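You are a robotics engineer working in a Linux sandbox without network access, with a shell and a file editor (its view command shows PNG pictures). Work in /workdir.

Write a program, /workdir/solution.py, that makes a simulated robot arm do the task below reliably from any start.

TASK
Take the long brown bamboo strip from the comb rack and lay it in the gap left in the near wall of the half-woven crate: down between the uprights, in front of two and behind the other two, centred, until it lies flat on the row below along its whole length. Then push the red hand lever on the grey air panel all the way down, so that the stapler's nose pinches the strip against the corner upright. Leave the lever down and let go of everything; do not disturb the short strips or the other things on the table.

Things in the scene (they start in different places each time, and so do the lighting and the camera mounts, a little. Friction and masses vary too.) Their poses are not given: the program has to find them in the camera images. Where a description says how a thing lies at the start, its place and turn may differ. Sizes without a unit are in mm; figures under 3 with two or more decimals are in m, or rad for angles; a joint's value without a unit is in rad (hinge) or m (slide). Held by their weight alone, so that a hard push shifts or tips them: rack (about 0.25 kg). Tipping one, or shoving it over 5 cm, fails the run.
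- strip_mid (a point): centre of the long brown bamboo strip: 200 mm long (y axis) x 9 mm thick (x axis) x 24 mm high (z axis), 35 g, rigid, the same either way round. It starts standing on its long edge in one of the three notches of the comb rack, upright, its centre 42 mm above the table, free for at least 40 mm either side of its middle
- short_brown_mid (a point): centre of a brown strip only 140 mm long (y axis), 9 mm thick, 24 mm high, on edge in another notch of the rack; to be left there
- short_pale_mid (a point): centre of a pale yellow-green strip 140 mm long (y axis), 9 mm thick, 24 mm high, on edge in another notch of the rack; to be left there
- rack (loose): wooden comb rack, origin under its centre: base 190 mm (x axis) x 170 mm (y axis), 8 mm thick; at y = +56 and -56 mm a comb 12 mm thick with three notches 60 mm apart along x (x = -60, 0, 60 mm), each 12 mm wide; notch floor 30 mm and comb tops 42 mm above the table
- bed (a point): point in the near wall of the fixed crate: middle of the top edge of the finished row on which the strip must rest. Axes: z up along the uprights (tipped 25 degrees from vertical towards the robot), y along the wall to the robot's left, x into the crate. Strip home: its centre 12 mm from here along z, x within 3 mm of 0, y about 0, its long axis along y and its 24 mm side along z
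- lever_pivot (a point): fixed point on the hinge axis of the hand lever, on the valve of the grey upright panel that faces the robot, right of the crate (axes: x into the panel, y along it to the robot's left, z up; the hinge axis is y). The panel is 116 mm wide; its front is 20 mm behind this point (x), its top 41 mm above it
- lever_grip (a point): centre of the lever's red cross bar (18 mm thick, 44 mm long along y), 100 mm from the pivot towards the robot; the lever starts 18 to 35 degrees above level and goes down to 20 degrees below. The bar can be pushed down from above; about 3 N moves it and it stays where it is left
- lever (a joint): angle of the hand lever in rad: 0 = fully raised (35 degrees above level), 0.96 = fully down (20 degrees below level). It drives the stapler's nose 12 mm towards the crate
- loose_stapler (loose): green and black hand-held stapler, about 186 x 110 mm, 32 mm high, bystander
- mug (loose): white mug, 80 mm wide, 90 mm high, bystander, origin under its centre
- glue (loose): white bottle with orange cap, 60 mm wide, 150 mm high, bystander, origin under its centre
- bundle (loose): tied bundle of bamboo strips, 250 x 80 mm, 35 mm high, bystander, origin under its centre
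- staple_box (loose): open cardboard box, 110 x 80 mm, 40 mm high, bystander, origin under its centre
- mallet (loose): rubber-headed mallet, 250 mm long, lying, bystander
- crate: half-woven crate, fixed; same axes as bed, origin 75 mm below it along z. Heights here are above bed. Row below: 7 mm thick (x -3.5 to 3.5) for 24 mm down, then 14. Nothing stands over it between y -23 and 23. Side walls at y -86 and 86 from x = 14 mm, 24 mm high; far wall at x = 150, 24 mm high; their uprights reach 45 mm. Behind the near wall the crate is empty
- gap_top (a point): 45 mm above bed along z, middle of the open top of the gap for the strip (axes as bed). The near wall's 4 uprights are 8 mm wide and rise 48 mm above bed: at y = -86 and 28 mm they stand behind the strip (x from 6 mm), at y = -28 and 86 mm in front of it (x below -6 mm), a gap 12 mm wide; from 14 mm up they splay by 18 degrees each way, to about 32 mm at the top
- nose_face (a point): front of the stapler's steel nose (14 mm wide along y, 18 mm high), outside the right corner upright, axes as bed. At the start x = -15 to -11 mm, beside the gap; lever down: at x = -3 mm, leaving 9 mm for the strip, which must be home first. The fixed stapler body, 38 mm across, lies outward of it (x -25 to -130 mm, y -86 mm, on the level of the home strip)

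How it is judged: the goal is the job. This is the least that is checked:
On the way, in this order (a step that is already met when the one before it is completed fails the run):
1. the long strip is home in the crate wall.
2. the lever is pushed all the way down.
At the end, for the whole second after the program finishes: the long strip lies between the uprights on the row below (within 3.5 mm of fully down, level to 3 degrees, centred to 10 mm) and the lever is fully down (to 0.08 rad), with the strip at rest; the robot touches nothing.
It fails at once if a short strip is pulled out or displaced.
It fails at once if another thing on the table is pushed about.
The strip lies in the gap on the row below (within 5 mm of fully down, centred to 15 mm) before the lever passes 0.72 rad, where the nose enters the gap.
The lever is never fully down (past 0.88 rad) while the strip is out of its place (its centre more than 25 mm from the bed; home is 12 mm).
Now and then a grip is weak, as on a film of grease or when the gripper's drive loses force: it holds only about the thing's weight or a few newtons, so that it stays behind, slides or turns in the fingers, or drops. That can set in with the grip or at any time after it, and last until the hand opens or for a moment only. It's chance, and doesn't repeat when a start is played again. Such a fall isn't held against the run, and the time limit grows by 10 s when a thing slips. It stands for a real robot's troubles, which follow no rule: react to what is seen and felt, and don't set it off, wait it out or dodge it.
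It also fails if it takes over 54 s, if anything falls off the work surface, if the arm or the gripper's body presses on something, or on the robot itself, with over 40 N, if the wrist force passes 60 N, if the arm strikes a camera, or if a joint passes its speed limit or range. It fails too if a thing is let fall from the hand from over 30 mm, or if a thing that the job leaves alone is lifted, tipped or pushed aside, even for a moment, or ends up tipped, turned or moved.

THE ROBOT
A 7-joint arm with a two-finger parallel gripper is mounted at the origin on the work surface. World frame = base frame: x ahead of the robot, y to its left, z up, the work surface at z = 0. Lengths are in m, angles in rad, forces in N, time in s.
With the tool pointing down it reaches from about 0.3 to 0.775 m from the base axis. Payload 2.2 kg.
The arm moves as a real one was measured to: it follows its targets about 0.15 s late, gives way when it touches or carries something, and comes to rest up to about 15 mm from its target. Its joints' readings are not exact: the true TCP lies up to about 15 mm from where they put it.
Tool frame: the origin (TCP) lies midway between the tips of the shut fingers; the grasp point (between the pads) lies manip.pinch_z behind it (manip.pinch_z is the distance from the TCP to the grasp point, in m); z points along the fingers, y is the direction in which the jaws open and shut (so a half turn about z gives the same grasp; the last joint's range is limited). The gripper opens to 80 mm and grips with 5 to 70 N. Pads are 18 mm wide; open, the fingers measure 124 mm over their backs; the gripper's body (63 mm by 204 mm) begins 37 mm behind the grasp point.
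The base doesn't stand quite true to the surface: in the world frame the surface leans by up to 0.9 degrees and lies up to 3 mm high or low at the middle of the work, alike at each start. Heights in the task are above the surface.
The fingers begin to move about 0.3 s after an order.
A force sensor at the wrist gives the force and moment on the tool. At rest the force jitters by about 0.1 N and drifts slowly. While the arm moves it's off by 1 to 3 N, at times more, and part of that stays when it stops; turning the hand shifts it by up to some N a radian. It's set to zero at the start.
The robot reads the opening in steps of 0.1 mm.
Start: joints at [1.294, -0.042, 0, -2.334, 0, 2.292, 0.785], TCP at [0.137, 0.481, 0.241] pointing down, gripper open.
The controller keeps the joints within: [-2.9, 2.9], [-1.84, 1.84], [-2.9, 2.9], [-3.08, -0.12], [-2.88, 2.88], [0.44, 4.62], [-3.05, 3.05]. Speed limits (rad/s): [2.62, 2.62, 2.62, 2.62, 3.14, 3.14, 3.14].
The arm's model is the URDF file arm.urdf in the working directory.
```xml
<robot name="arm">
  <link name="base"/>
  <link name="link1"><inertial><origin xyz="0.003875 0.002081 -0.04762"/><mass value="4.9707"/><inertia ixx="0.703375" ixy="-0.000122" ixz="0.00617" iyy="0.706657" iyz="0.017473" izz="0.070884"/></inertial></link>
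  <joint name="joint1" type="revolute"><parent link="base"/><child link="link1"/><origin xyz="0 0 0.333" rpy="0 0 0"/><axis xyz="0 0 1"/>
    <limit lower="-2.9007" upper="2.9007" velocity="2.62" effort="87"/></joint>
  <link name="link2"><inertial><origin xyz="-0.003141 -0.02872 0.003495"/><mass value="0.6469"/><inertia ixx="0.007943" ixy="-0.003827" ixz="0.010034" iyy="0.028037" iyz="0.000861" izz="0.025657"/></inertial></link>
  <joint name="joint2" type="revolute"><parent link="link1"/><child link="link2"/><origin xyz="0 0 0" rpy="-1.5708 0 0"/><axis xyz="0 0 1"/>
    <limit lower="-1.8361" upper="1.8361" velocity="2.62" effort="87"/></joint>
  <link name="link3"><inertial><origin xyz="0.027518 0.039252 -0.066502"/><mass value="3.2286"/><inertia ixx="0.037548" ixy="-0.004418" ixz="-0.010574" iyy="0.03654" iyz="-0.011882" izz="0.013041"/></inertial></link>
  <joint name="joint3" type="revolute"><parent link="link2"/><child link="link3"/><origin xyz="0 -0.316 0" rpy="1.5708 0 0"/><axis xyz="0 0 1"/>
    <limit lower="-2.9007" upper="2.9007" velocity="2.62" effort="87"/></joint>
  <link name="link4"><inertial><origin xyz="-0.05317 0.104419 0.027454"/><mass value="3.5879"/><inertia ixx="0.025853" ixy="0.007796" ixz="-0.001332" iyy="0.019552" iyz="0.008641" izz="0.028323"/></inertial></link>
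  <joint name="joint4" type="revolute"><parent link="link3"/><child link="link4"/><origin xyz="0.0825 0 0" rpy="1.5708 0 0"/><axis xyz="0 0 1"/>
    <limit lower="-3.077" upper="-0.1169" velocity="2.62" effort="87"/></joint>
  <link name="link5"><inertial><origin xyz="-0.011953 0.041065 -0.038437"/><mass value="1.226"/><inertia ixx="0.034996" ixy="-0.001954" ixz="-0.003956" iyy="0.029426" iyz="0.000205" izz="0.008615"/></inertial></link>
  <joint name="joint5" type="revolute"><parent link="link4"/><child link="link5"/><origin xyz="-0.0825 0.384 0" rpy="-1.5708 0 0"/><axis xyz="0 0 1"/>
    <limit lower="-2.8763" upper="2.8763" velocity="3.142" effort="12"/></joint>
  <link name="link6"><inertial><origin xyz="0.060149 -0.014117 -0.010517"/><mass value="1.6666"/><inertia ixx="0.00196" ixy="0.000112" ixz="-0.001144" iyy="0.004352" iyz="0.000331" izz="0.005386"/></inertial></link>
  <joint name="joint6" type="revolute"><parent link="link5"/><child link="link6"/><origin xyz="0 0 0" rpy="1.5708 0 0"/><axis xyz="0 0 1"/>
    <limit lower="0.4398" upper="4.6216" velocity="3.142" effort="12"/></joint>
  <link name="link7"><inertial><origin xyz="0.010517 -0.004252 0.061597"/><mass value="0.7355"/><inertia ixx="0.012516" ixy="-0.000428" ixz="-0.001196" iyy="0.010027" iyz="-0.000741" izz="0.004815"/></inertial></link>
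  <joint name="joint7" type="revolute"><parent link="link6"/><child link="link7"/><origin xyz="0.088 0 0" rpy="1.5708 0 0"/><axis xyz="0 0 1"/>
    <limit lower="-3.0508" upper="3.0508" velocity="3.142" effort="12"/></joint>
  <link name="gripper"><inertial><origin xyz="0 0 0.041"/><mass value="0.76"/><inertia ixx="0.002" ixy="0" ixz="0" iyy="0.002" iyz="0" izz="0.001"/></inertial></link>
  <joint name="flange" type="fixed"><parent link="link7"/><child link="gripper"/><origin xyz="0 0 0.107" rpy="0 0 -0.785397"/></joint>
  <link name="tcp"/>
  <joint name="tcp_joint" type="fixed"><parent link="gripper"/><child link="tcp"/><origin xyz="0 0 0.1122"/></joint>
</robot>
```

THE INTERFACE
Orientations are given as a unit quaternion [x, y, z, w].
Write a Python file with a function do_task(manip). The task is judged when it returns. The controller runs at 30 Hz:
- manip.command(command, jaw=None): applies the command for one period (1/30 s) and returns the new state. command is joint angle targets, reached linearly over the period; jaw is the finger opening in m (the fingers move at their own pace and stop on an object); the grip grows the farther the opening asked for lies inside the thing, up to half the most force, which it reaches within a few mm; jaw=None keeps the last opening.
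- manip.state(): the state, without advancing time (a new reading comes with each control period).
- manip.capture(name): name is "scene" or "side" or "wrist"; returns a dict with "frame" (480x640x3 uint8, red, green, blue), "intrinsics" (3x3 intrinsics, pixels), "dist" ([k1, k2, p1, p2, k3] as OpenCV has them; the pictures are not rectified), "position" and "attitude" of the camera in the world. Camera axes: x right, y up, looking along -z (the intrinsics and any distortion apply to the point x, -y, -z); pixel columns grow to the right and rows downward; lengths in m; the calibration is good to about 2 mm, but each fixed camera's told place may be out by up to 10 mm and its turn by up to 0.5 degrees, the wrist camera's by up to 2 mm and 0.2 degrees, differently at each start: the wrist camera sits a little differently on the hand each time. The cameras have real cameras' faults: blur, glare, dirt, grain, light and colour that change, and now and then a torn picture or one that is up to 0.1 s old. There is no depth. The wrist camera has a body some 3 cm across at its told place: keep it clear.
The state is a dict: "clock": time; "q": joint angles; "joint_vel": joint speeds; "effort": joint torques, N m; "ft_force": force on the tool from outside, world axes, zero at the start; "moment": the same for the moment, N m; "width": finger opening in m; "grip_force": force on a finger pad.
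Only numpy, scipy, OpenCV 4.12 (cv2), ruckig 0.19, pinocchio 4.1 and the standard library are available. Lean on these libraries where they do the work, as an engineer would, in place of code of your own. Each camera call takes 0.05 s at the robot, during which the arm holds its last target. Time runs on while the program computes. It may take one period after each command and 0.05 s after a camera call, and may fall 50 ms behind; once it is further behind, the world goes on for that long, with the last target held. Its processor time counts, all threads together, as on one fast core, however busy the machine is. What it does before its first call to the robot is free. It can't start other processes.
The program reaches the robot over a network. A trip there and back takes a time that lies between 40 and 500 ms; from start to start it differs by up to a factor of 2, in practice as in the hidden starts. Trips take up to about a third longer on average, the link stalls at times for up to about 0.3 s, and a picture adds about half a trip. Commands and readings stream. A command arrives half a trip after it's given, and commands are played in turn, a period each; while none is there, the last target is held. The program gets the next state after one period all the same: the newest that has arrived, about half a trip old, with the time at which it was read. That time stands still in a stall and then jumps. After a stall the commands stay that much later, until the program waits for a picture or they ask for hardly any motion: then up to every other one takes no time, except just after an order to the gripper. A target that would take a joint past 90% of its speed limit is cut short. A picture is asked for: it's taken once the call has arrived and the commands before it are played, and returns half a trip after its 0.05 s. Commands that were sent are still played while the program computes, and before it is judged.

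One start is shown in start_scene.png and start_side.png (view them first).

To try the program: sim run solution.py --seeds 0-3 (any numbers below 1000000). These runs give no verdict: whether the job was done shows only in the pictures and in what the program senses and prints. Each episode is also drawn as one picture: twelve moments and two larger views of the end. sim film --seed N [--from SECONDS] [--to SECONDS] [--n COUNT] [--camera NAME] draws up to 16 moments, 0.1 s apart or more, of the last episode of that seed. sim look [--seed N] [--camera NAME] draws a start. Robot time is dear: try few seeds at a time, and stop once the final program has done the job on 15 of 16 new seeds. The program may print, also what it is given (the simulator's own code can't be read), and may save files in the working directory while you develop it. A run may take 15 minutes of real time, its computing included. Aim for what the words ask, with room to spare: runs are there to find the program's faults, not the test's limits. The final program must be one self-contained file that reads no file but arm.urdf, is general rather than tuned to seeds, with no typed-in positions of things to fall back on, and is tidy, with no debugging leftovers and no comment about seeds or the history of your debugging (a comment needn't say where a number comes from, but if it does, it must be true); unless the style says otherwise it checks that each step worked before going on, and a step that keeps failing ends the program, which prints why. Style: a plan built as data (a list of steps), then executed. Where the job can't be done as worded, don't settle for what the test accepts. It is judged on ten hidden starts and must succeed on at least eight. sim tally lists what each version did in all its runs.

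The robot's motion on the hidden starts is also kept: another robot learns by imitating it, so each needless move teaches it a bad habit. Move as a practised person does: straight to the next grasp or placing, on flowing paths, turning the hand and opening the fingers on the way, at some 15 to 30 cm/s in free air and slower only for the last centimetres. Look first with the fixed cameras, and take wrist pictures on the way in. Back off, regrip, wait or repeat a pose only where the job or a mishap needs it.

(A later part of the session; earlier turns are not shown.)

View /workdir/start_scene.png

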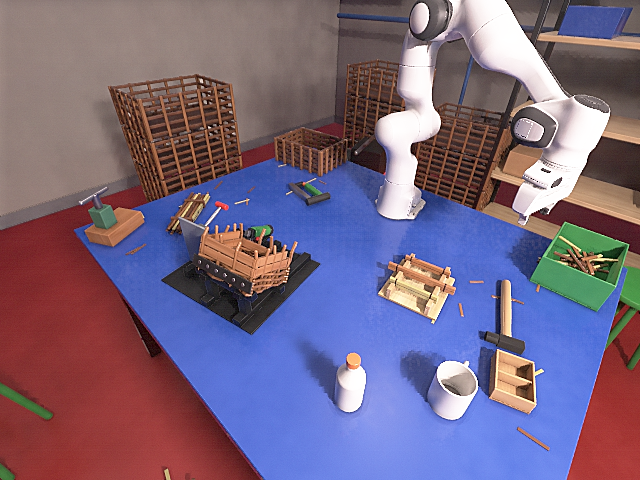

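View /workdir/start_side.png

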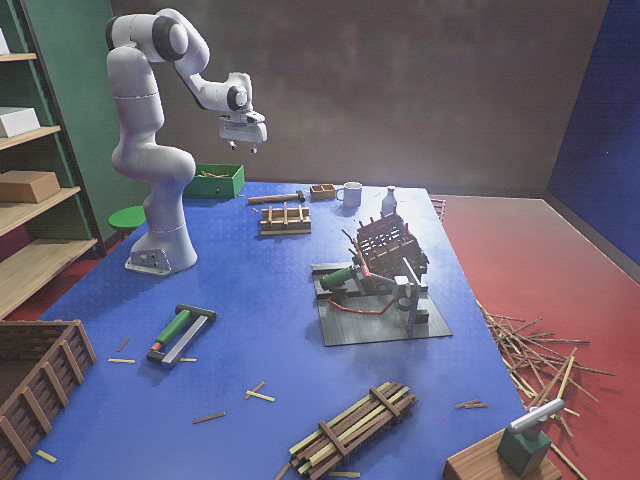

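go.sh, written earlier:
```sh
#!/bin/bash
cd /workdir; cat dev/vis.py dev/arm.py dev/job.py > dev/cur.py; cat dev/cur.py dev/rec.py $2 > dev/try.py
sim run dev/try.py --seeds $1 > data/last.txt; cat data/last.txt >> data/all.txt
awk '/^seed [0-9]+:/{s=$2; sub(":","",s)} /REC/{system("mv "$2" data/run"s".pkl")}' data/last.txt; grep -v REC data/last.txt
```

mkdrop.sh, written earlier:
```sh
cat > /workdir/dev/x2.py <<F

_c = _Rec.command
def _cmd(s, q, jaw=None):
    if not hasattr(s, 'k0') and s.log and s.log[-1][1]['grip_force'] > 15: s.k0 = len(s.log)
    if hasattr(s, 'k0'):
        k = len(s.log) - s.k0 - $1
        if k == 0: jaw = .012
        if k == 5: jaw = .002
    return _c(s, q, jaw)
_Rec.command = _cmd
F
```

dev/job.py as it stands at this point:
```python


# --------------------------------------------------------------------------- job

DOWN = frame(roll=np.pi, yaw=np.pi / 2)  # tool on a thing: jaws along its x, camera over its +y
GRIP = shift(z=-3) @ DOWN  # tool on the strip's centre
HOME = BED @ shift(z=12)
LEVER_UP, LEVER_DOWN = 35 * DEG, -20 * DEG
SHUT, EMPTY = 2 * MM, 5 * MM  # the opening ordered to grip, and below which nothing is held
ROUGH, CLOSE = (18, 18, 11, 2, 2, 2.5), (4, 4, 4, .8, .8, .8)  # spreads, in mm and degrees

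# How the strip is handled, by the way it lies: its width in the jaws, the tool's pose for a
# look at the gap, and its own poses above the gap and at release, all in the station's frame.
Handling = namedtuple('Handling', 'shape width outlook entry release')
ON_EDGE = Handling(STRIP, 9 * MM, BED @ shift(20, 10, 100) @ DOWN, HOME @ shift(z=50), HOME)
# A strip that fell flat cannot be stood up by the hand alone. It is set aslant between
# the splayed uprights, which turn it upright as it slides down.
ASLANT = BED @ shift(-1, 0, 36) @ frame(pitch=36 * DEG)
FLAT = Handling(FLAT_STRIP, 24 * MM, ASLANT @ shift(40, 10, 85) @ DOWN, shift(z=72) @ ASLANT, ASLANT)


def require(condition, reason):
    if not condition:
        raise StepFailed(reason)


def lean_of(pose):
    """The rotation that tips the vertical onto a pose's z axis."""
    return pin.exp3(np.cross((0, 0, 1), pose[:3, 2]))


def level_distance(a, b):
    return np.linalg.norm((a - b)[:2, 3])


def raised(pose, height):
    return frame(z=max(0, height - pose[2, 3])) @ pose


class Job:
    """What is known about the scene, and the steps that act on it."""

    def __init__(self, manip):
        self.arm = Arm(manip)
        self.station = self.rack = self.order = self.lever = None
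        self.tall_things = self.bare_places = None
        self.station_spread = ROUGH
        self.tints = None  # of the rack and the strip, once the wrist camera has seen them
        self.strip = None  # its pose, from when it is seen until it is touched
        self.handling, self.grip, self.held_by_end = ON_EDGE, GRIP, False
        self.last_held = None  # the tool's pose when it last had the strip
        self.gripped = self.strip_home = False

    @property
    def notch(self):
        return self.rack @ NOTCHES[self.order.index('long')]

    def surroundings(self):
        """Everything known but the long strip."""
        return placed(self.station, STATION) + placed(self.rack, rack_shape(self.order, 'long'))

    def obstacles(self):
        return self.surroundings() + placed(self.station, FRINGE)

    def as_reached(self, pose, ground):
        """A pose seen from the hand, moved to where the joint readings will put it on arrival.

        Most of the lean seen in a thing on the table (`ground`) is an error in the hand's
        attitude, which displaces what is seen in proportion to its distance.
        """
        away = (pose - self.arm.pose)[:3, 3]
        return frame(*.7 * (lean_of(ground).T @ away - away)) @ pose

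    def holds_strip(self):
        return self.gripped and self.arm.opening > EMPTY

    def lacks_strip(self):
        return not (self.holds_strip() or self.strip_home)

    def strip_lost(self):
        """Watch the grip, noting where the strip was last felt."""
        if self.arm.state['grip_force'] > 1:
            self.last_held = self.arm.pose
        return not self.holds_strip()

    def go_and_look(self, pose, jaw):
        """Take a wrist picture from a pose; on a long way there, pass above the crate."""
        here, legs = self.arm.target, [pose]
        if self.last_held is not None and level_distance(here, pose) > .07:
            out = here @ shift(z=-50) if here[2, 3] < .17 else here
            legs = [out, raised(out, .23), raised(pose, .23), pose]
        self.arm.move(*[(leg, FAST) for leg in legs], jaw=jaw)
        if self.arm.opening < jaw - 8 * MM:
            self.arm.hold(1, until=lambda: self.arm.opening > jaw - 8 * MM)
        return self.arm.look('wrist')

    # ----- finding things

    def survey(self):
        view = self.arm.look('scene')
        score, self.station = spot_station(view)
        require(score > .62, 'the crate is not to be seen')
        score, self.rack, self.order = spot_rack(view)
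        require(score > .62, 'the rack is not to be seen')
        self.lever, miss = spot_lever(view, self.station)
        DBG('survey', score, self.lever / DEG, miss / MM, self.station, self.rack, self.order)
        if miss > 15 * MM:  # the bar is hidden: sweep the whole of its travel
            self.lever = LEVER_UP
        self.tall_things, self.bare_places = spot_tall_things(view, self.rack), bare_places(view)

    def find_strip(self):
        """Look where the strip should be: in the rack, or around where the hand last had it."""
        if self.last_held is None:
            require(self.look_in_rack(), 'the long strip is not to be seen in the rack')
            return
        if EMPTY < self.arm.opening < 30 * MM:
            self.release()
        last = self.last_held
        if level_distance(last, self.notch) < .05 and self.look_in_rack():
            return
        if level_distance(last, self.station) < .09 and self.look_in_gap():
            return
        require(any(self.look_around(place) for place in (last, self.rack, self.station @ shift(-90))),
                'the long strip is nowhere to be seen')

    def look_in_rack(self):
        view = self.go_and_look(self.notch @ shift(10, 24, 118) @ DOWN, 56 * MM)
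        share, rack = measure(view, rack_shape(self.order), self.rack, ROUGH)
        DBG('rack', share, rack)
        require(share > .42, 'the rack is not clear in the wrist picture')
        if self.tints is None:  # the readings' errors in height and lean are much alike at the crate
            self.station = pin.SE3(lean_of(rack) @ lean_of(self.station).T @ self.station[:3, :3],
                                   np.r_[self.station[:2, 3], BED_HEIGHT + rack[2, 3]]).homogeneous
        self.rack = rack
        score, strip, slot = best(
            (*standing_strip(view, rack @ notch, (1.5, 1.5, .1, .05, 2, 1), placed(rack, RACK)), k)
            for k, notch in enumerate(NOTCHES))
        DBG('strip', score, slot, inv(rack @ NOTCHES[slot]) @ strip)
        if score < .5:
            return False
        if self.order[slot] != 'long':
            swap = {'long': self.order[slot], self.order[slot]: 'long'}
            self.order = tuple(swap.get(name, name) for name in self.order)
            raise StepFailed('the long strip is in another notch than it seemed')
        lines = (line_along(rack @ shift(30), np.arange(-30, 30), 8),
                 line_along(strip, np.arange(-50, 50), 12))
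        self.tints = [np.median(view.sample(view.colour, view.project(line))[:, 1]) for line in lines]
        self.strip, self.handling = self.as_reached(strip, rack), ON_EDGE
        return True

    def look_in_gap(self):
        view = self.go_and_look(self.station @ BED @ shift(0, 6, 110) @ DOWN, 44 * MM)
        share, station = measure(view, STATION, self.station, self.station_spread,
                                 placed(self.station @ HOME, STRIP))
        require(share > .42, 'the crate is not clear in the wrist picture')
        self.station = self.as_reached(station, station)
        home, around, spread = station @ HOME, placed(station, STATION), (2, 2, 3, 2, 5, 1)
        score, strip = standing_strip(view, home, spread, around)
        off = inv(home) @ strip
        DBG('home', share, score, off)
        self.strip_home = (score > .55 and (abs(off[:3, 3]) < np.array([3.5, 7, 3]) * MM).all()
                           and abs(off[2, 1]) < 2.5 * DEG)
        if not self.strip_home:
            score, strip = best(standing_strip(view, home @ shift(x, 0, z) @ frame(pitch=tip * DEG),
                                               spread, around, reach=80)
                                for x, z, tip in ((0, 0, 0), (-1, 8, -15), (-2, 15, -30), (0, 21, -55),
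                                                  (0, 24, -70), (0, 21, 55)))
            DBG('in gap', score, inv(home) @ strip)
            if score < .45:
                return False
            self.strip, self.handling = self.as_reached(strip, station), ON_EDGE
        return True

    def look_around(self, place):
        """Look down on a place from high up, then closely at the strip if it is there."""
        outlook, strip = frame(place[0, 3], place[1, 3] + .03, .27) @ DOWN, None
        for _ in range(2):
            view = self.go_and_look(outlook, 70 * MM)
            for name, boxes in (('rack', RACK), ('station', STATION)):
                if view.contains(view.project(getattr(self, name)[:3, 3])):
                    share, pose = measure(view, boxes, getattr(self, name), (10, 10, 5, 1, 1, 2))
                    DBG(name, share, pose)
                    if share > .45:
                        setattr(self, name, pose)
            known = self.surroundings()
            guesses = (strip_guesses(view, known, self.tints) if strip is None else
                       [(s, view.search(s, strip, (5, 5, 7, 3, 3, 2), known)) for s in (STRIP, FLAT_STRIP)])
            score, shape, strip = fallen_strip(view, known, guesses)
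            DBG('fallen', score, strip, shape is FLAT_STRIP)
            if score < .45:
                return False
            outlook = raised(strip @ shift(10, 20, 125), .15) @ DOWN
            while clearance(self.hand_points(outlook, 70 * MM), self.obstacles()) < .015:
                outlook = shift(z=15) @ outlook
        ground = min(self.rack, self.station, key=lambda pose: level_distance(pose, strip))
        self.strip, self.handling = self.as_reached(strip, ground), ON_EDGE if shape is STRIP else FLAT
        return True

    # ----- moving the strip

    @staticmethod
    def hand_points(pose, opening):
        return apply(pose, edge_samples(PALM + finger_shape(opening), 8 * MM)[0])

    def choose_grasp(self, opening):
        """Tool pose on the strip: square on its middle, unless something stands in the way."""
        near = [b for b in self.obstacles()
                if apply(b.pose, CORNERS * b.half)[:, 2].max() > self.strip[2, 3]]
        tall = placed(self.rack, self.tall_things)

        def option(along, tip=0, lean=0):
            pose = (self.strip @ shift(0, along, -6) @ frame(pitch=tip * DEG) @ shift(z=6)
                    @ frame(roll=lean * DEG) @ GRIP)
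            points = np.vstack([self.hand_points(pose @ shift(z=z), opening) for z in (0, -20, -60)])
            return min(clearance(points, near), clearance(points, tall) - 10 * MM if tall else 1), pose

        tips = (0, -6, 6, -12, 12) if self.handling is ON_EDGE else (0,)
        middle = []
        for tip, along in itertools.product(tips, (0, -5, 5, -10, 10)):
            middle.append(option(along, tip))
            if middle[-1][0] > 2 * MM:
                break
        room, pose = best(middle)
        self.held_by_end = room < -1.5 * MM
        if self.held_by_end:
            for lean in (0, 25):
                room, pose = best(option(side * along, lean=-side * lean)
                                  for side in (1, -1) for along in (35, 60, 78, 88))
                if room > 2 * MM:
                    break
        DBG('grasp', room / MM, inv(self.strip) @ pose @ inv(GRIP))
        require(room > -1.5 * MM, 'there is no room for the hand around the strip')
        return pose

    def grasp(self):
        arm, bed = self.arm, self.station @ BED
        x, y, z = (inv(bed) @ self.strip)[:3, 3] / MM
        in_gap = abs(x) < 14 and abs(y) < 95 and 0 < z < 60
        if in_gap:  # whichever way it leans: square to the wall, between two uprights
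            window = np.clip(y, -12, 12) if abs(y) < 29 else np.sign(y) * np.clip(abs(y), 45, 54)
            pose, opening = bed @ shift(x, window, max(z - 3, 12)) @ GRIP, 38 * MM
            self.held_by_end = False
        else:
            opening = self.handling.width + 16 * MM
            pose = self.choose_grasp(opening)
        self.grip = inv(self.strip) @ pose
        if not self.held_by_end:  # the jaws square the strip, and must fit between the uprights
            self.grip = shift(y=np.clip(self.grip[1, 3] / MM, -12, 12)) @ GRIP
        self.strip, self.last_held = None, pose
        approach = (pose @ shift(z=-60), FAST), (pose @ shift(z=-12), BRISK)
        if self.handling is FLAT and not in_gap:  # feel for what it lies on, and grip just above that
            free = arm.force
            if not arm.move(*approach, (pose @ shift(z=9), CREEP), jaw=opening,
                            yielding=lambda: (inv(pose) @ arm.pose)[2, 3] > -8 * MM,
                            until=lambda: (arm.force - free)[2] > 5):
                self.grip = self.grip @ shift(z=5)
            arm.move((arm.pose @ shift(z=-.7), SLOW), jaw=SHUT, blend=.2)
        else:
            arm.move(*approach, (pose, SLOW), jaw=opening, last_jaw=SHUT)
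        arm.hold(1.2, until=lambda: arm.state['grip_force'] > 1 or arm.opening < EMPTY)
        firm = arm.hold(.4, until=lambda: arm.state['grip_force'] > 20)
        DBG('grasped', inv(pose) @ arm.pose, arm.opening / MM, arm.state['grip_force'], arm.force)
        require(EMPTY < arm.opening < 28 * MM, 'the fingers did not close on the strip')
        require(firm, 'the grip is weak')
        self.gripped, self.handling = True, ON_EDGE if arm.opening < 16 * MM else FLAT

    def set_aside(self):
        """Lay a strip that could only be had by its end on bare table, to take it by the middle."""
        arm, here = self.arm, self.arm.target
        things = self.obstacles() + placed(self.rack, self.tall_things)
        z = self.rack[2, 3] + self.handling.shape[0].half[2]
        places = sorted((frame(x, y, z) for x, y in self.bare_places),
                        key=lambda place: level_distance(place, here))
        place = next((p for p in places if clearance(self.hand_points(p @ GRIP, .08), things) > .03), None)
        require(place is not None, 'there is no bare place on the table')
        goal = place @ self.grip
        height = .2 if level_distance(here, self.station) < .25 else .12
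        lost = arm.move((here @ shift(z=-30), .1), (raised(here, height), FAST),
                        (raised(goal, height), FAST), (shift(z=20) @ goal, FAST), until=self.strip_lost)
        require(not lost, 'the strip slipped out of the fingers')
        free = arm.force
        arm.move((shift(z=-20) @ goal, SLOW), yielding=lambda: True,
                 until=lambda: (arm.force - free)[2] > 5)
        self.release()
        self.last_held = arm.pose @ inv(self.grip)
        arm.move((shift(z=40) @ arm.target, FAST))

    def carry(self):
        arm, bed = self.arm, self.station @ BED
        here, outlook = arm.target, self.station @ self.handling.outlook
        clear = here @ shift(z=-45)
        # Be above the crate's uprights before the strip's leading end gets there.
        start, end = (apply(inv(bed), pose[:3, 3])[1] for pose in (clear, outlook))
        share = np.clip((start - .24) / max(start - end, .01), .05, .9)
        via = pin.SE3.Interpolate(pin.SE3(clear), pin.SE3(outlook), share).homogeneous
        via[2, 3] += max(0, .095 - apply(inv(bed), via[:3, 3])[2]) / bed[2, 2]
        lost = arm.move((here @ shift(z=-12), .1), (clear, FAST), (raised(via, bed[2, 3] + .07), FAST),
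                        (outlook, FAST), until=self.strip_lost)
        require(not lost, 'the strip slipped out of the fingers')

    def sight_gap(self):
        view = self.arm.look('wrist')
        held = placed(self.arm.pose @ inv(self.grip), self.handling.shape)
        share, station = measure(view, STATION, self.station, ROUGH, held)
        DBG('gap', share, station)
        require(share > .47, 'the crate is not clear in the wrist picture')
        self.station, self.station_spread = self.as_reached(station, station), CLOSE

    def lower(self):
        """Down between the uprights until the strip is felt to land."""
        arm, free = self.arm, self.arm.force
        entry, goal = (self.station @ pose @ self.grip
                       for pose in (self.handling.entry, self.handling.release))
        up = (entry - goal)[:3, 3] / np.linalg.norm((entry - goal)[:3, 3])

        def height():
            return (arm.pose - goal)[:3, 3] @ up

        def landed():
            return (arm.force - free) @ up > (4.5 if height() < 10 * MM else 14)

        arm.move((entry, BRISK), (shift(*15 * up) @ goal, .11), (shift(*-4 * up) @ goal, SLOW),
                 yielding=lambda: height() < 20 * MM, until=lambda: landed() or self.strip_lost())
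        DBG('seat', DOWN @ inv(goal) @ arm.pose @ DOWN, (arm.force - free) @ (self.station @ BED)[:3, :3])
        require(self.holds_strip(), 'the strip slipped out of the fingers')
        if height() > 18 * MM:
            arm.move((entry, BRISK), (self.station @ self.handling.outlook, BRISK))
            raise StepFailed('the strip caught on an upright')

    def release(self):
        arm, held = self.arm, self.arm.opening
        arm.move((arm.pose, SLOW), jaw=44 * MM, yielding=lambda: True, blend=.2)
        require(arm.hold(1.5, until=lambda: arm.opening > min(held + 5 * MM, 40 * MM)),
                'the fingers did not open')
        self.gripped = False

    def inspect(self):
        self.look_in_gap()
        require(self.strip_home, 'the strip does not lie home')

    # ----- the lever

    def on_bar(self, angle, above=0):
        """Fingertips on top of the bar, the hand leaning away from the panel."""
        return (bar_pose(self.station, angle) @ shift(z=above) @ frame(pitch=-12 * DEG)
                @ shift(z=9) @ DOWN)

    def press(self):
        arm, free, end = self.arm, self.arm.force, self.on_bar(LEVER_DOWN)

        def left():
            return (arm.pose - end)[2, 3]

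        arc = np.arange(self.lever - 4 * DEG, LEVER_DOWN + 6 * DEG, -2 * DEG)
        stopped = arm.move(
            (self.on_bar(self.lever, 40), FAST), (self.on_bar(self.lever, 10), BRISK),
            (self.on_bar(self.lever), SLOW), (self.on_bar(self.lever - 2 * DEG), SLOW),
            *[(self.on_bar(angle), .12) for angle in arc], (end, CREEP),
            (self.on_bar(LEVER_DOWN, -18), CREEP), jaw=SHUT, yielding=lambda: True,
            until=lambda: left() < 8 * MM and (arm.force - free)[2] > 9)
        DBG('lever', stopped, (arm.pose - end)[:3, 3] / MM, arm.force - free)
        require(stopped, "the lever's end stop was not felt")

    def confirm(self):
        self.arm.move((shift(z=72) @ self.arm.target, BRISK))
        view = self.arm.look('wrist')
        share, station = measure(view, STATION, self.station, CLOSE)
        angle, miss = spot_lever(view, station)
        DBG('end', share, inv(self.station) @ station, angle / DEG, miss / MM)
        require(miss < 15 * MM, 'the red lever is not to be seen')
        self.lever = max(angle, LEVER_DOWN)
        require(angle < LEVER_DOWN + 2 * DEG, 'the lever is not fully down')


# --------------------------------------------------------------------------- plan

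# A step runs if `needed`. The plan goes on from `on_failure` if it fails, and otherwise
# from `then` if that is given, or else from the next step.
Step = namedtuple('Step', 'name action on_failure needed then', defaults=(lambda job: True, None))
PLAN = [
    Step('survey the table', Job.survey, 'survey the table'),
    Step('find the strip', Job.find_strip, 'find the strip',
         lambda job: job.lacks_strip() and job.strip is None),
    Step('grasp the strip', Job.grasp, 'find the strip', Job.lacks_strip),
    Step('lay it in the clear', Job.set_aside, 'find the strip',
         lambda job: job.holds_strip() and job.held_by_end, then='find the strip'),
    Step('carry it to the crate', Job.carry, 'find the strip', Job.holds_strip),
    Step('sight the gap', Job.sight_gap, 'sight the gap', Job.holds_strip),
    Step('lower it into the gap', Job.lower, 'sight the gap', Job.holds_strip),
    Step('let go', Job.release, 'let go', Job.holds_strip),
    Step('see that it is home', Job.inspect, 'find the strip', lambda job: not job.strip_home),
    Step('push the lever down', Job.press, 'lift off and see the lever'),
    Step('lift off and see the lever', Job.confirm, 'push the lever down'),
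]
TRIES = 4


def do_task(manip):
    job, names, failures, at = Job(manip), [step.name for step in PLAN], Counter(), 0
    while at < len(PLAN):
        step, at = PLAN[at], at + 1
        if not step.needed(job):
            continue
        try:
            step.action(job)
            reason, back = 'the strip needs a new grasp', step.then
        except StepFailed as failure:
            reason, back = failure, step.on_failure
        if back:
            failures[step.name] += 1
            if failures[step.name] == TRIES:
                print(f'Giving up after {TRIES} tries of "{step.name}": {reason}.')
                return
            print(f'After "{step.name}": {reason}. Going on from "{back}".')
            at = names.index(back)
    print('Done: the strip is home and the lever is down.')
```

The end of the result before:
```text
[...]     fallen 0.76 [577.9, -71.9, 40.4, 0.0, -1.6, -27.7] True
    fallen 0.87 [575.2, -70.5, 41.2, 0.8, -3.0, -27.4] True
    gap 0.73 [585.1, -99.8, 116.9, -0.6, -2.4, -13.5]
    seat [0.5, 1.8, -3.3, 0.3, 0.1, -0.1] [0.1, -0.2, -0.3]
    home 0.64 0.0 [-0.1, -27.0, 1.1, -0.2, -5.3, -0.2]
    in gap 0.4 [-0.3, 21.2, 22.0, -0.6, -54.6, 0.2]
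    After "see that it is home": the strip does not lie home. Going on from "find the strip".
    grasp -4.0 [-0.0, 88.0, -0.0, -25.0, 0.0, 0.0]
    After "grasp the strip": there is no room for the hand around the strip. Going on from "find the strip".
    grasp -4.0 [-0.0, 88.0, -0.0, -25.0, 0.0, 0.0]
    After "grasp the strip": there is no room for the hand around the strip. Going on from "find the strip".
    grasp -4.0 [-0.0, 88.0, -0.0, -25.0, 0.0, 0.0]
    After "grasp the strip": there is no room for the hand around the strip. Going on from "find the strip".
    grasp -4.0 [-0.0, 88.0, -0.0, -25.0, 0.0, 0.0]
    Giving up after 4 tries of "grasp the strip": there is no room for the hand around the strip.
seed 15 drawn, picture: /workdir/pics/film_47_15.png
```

```bash
cd /workdir/dev; python3 - <<'E'
def rep(s,a,b):
    assert a in s,a
    return s.replace(a,b)
s=open('job.py').read()
s=rep(s,"        return self.gripped and self.arm.opening > EMPTY\n","        return self.gripped\n")
s=rep(s,"        return not self.holds_strip()\n","        if self.arm.opening < EMPTY:\n            self.gripped = False\n        return not self.gripped\n").replace("not (self.holds_strip() or","not (self.gripped or").replace("require(self.holds_strip(),","require(self.gripped,").replace("job.holds_strip() and job.held","job.gripped and job.held")
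s=rep(s,"self.gripped = self.strip_home = False","self.gripped = self.felt_home = self.strip_home = False")
s=rep(s,'''            if score < .45:
                return False
            self.strip, self.handling = self.as_reached(strip, station)''','''            if score < .45:  # glare can hide the bands; then what was felt decides
                self.strip_home = self.felt_home
                return self.felt_home
            self.strip, self.handling = self.as_reached(strip, station)''')
s=rep(s,"self.strip, self.last_held = None, pose","self.strip, self.last_held, self.felt_home = None, pose, False")
s=rep(s,"caught on an upright')\n","caught on an upright')\n        self.felt_home = self.handling is ON_EDGE and height() < 8 * MM\n")
s=rep(s,'''            guesses = (strip_guesses(view, known, self.tints) if strip is None else
                       [(s, view.search(s, strip, (5, 5, 7, 3, 3, 2), known)) for s in (STRIP, FLAT_STRIP)])
''','''            guesses = strip_guesses(view, known, self.tints) if strip is None else [
                (s, view.search(s, strip, (5, 5, 7, 3, 3, 2), known)) for s in (STRIP, FLAT_STRIP)]
''')
s=rep(s,"things) > .03), None)","things) > .03),\n                     None)")
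s=rep(s,"LEVER_DOWN, -18), CREEP","LEVER_DOWN, -21), CREEP").replace("(arm.force - free)[2] > 9)","(arm.force - free)[2] > 8)")
s=rep(s,"        share, station = measure(view, STATION, self.station, CLOSE)","        _, station = measure(view, STATION, self.station, (6, 6, 6, 1.2, 1.2, 1))").replace("DBG('end', share,","DBG('end', _,")
for n,d in (("survey","Find the rack, the station and the lever with the scene camera."),("look_in_rack","Is the long strip standing in its notch?"),("look_in_gap","Is the strip between the uprights? Also notes whether it is home."),("grasp","Come in along the fingers and close them on the strip."),("carry","Lift the strip clear and take it to above the gap."),("sight_gap","Place the station relative to the hand."),("release","Take the load off the strip while the fingers open."),("inspect","Rise from the gap and check how the strip lies."),("press","Follow the lever's arc with shut fingers until its end stop is felt."),("confirm","Rise from the lever and check its angle.")):
    s=rep(s,"    def %s(self):\n"%n,'    def %s(self):\n        """%s"""\n'%(n,d))
open('job.py','w').write(s)
E
sh mkdrop.sh 16; ./go.sh 18 dev/x2.py | grep -vE "survey|1 run|    rack|    station"; ./go.sh 100-107 | grep -vE "drawn|grasp [0-9]" | cut -c1-130
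```

```text
seed 18: ran (41.69 s, 2.58 s of it while the program computed)
  : {'wrist_N': 24.04, 'joint_speed': 0.52}
    strip 0.84 1 [0.0, -6.4, -0.0, -0.0, -1.2, 0.2]
    grasp 13.26 [0.0, 0.0, -0.0, -0.0, 0.0, 0.0]
    grasped [-0.3, 0.0, 0.5, 0.1, -0.1, -0.2] 8.78 34.93 [0.0, -0.3, -0.0]
    After "carry it to the crate": the strip slipped out of the fingers. Going on from "find the strip".
    strip 0.2 2 [-0.3, 19.5, -0.0, -0.0, -0.7, 0.3]
    fallen 0.85 [535.0, 163.0, 59.0, 0.1, -1.0, -7.3] True
    fallen 0.85 [531.8, 165.1, 61.9, 2.1, -0.5, -7.4] True
    grasp 41.46 [0.0, -78.0, 0.0, -0.0, -0.0, 0.0]
    grasped [-0.8, -0.7, 8.4, 0.1, -0.2, 0.1] 23.71 34.72 [0.1, -0.2, 0.1]
    After "lay it in the clear": the strip needs a new grasp. Going on from "find the strip".
    fallen 0.8 [368.3, 24.3, 68.4, 0.4, 1.9, 0.8] False
    fallen 0.1 [365.9, 21.0, 43.0, -6.6, 2.2, 0.8] True
    fallen 0.17 [442.2, 258.6, 154.7, 0.6, -0.0, -21.7] True
    fallen 0.0 None False
    After "find the strip": the long strip is nowhere to be seen. Going on from "find the strip".
    fallen 0.93 [367.1, 17.5, 17.6, 0.9, 2.0, 0.8] True
    fallen 0.98 [365.0, 20.6, 16.9, 2.3, -0.5, 1.1] True
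    grasp 60.13 [-0.0, -0.0, 0.0, 0.0, 0.0, 0.0]
    grasped [-0.1, 1.4, 7.5, 0.2, -0.0, -0.3] 23.6 34.98 [0.1, -0.5, 0.7]
    gap 0.7 [623.2, -123.1, 114.3, -0.4, -1.8, -12.4]
    seat [0.8, 0.2, -2.3, 0.1, -0.0, -0.1] [1.3, -0.3, 1.6]
    home 0.66 0.92 [0.6, 0.4, -0.8, -0.7, -6.1, -0.1]
    lever True [-2.0, 0.4, -4.9] [-6.6, 2.9, 9.6]
    end 0.28 [4.6, -14.0, -6.2, -0.6, 0.2, -2.0] -28.5 0.51
    Done: the strip is home and the lever is down.
seed 18 drawn, picture: /workdir/pics/film_48_18.png
seed 100: ran (15.39 s, 0.55 s of it while the program computed)
  : {'wrist_N': 11.53, 'joint_speed': 0.32}
    survey 0.95 26.0 1.75 [603.6, -136.6, 105.0, -0.0, -0.0, -13.3] [529.4, 179.1, 0.0, 0.0, -0.0, 11.0] ('pale', 'brown', 'long')
    rack 0.61 [556.6, 177.6, 12.5, 0.4, -2.3, 10.4]
    strip 0.79 2 [-0.2, -0.2, -0.0, -0.0, -1.0, 0.2]
    grasped [-0.1, -0.3, -0.1, 0.1, -0.1, 0.1] 8.78 34.98 [0.2, -0.1, 0.3]
    gap 0.74 [617.0, -139.4, 118.5, 0.3, -1.8, -13.1]
    seat [0.5, 0.2, 2.3, 0.0, -0.0, -0.3] [-1.8, -0.5, 7.3]
    home 0.65 0.74 [-1.2, 1.3, 0.2, -0.4, -0.4, 0.1]
    lever True [-1.7, 0.3, -3.2] [-6.1, 3.3, 9.8]
    end 0.62 [0.6, -5.4, -8.0, -1.9, 0.6, -0.2] -21.5 0.47
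    Done: the strip is home and the lever is down.
seed 101: ran (15.68 s, 0.57 s of it while the program computed)
  : {'wrist_N': 12.86, 'joint_speed': 0.42}
    survey 0.89 33.5 0.66 [587.4, -39.8, 105.0, 0.0, -0.0, 3.4] [408.6, 336.0, 0.0, 0.0, -0.0, 9.0] ('pale', 'brown', 'long')
    rack 0.69 [429.5, 338.7, 14.6, 0.9, -2.4, 9.6]
    strip 0.79 2 [-0.2, -0.2, -0.0, 0.0, -0.6, 0.1]
    grasped [-0.4, -0.1, 0.6, 0.1, -0.1, -0.1] 8.78 34.99 [-0.7, 0.5, 0.4]
    gap 0.79 [593.6, -48.3, 119.9, -0.4, -1.8, 2.4]
    seat [0.5, 0.0, 1.7, 0.1, 0.0, -0.1] [-1.6, -0.3, 7.4]
    home 0.71 0.85 [-0.4, 0.8, 0.2, -0.5, -4.1, 0.0]
    lever True [-2.0, -0.1, -5.7] [-6.5, 2.3, 8.1]
    end 0.66 [-1.3, -4.7, -8.0, -1.2, 0.7, 0.2] -21.5 0.61
    Done: the strip is home and the lever is down.
seed 102: ran (15.13 s, 0.6 s of it while the program computed)
  : {'wrist_N': 18.64, 'joint_speed': 0.48}
    survey 0.95 31.5 0.56 [548.4, -8.1, 105.0, 0.1, -0.0, -5.2] [428.5, 265.8, 0.0, 0.0, -0.0, 30.0] ('pale', 'brown', 'long')
    rack 0.62 [453.3, 272.3, 11.3, 0.1, -2.4, 28.7]
    strip 0.76 2 [-0.4, -0.1, -0.0, 0.0, -0.8, 0.2]
    grasped [-0.1, -0.4, -0.9, 0.1, -0.1, 0.1] 8.78 35.0 [-0.1, 0.1, 0.5]
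    gap 0.74 [562.6, -10.0, 118.1, 0.8, -2.0, -5.5]
    seat [0.3, -0.5, 2.6, 0.1, 0.0, -0.2] [-4.8, -0.1, 12.5]
    home 0.62 0.93 [-0.2, 0.4, 0.5, -0.7, -4.9, 0.1]
    lever True [-2.5, 0.2, 0.7] [-6.6, 1.9, 9.2]
    end 0.23 [3.5, -14.5, -5.5, -1.0, -0.0, -1.9] -27.5 0.26
    Done: the strip is home and the lever is down.
seed 103: ran (15.48 s, 0.59 s of it while the program computed)
  : {'wrist_N': 13.92, 'joint_speed': 0.57}
    survey 0.95 32.5 0.47 [556.9, -52.7, 105.0, 0.1, -0.0, 10.3] [447.5, 221.4, -0.0, 0.0, -0.0, 0.0] ('brown', 'pale', 'long')
    rack 0.63 [467.0, 226.3, 11.8, 0.7, -2.2, 0.4]
    strip 0.75 2 [-0.3, 0.0, -0.0, 0.0, -0.8, 0.1]
    grasped [-0.4, -0.1, 0.5, 0.1, -0.1, -0.1] 8.78 34.97 [0.3, 0.4, 0.7]
    gap 0.72 [568.0, -55.5, 119.3, -0.6, -1.4, 10.0]
    seat [-0.4, 0.4, 1.0, 0.1, 0.0, -0.3] [-4.0, 1.6, 8.7]
    home 0.7 0.89 [-0.9, 1.6, -1.5, -1.1, 1.3, -0.1]
    lever True [-2.2, -0.3, -6.7] [-5.9, 2.2, 8.7]
    end 0.53 [2.0, -2.5, -11.6, -1.9, 0.5, -0.7] -20.5 0.23
    Done: the strip is home and the lever is down.
seed 104: ran (14.97 s, 0.58 s of it while the program computed)
  : {'wrist_N': 11.65, 'joint_speed': 0.32}
    survey 0.95 28.5 0.78 [601.4, -114.5, 105.0, 0.0, -0.0, -11.2] [431.5, 241.2, 0.0, 0.0, 0.0, -4.0] ('brown', 'long', 'pale')
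    rack 0.65 [449.9, 239.7, 13.5, 1.7, -2.2, -3.5]
    strip 0.76 1 [0.1, 5.0, 0.0, -0.0, -0.5, 0.1]
    grasped [-0.2, -0.0, 0.2, 0.0, -0.1, -0.0] 8.78 34.97 [-0.3, -0.2, 0.4]
    gap 0.74 [610.5, -123.1, 119.0, 0.1, -2.0, -10.7]
    seat [0.4, -0.2, -0.4, -0.0, 0.0, -0.1] [-0.7, -0.3, 4.0]
    home 0.65 0.92 [-0.2, 1.2, 0.8, -0.5, -4.9, 0.0]
    lever True [-1.9, 0.2, -3.5] [-6.3, 2.9, 8.6]
    end 0.52 [-2.6, -7.1, -4.4, -0.7, 0.5, 0.6] -23.0 0.82
    Done: the strip is home and the lever is down.
seed 105: ran (15.0 s, 0.57 s of it while the program computed)
  : {'wrist_N': 15.05, 'joint_speed': 0.31}
    survey 0.95 22.5 0.58 [612.5, -45.6, 105.0, -0.0, -0.1, 1.7] [408.0, 252.1, -0.0, 0.0, -0.0, 15.0] ('brown', 'long', 'pale')
    rack 0.7 [444.8, 267.0, 14.1, 1.0, -2.4, 14.3]
    strip 0.8 1 [0.0, -3.6, -0.0, 0.0, -0.4, 0.1]
    grasped [0.1, -0.5, -0.2, 0.1, -0.1, 0.1] 8.78 34.99 [-0.5, -0.1, -0.3]
    gap 0.77 [637.7, -38.5, 120.4, -0.4, -1.6, 0.2]
    seat [-0.9, -0.0, 2.3, 0.1, 0.2, -0.1] [-6.3, -0.5, 14.0]
    home 0.69 0.95 [-0.4, -0.4, 0.1, -0.3, -4.2, 0.0]
    lever True [-1.0, -0.3, -4.4] [-5.8, 1.9, 9.7]
    end 0.61 [-0.7, -5.3, -7.6, -1.4, 0.7, -0.0] -21.5 0.46
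    Done: the strip is home and the lever is down.
seed 106: ran (15.58 s, 0.56 s of it while the program computed)
  : {'wrist_N': 12.63, 'joint_speed': 0.31}
    survey 0.88 22.5 0.47 [641.0, -33.3, 105.0, 0.0, -0.0, -0.5] [548.5, 252.4, 0.0, 0.0, 0.0, -2.0] ('long', 'brown', 'pale')
    rack 0.61 [573.0, 259.0, 16.6, 1.5, -2.3, -3.0]
    strip 0.66 0 [0.3, -0.0, -0.0, -0.0, -0.9, 0.1]
    grasped [0.2, -0.3, 0.3, 0.2, -0.0, 0.2] 8.78 34.95 [-0.6, 0.0, 0.6]
    gap 0.73 [653.4, -31.3, 122.2, 0.2, -2.0, -1.1]
    seat [0.3, -0.3, -0.6, -0.0, 0.1, 0.2] [-0.7, -0.2, 2.5]
    home 0.7 0.93 [0.2, -0.0, -0.1, -0.8, -5.3, -0.0]
    lever True [-2.2, -0.2, -4.2] [-7.0, 2.2, 8.9]
    end 0.64 [-0.2, -6.7, -5.4, -0.7, 0.6, 0.1] -23.0 0.79
    Done: the strip is home and the lever is down.
seed 107: ran (15.4 s, 0.58 s of it while the program computed)
  : {'wrist_N': 10.5, 'joint_speed': 0.37}
    survey 0.91 26.0 0.57 [569.1, -210.6, 105.0, 0.1, -0.0, 7.1] [448.0, 162.3, 0.0, 0.0, -0.0, 32.0] ('pale', 'long', 'brown')
    rack 0.67 [457.7, 166.3, 11.5, -0.3, -2.0, 32.5]
    strip 0.89 1 [0.1, 4.9, -0.0, 0.0, -0.7, 0.1]
    grasped [0.2, 0.0, 0.4, 0.2, -0.0, 0.1] 8.78 35.0 [0.5, 0.6, 0.0]
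    gap 0.8 [565.8, -223.8, 114.6, -0.9, -0.8, 6.3]
    seat [0.5, 0.1, 1.6, 0.1, -0.0, -0.1] [-2.7, 1.4, 6.0]
    home 0.72 0.92 [-0.2, 0.5, -0.2, -0.5, -4.5, -0.0]
    lever True [-2.1, 0.3, -5.9] [-4.6, 2.8, 7.4]
    end 0.58 [-6.8, -1.3, -11.0, -1.5, -1.1, 0.9] -23.5 2.46
    Done: the strip is home and the lever is down.
8 run
```

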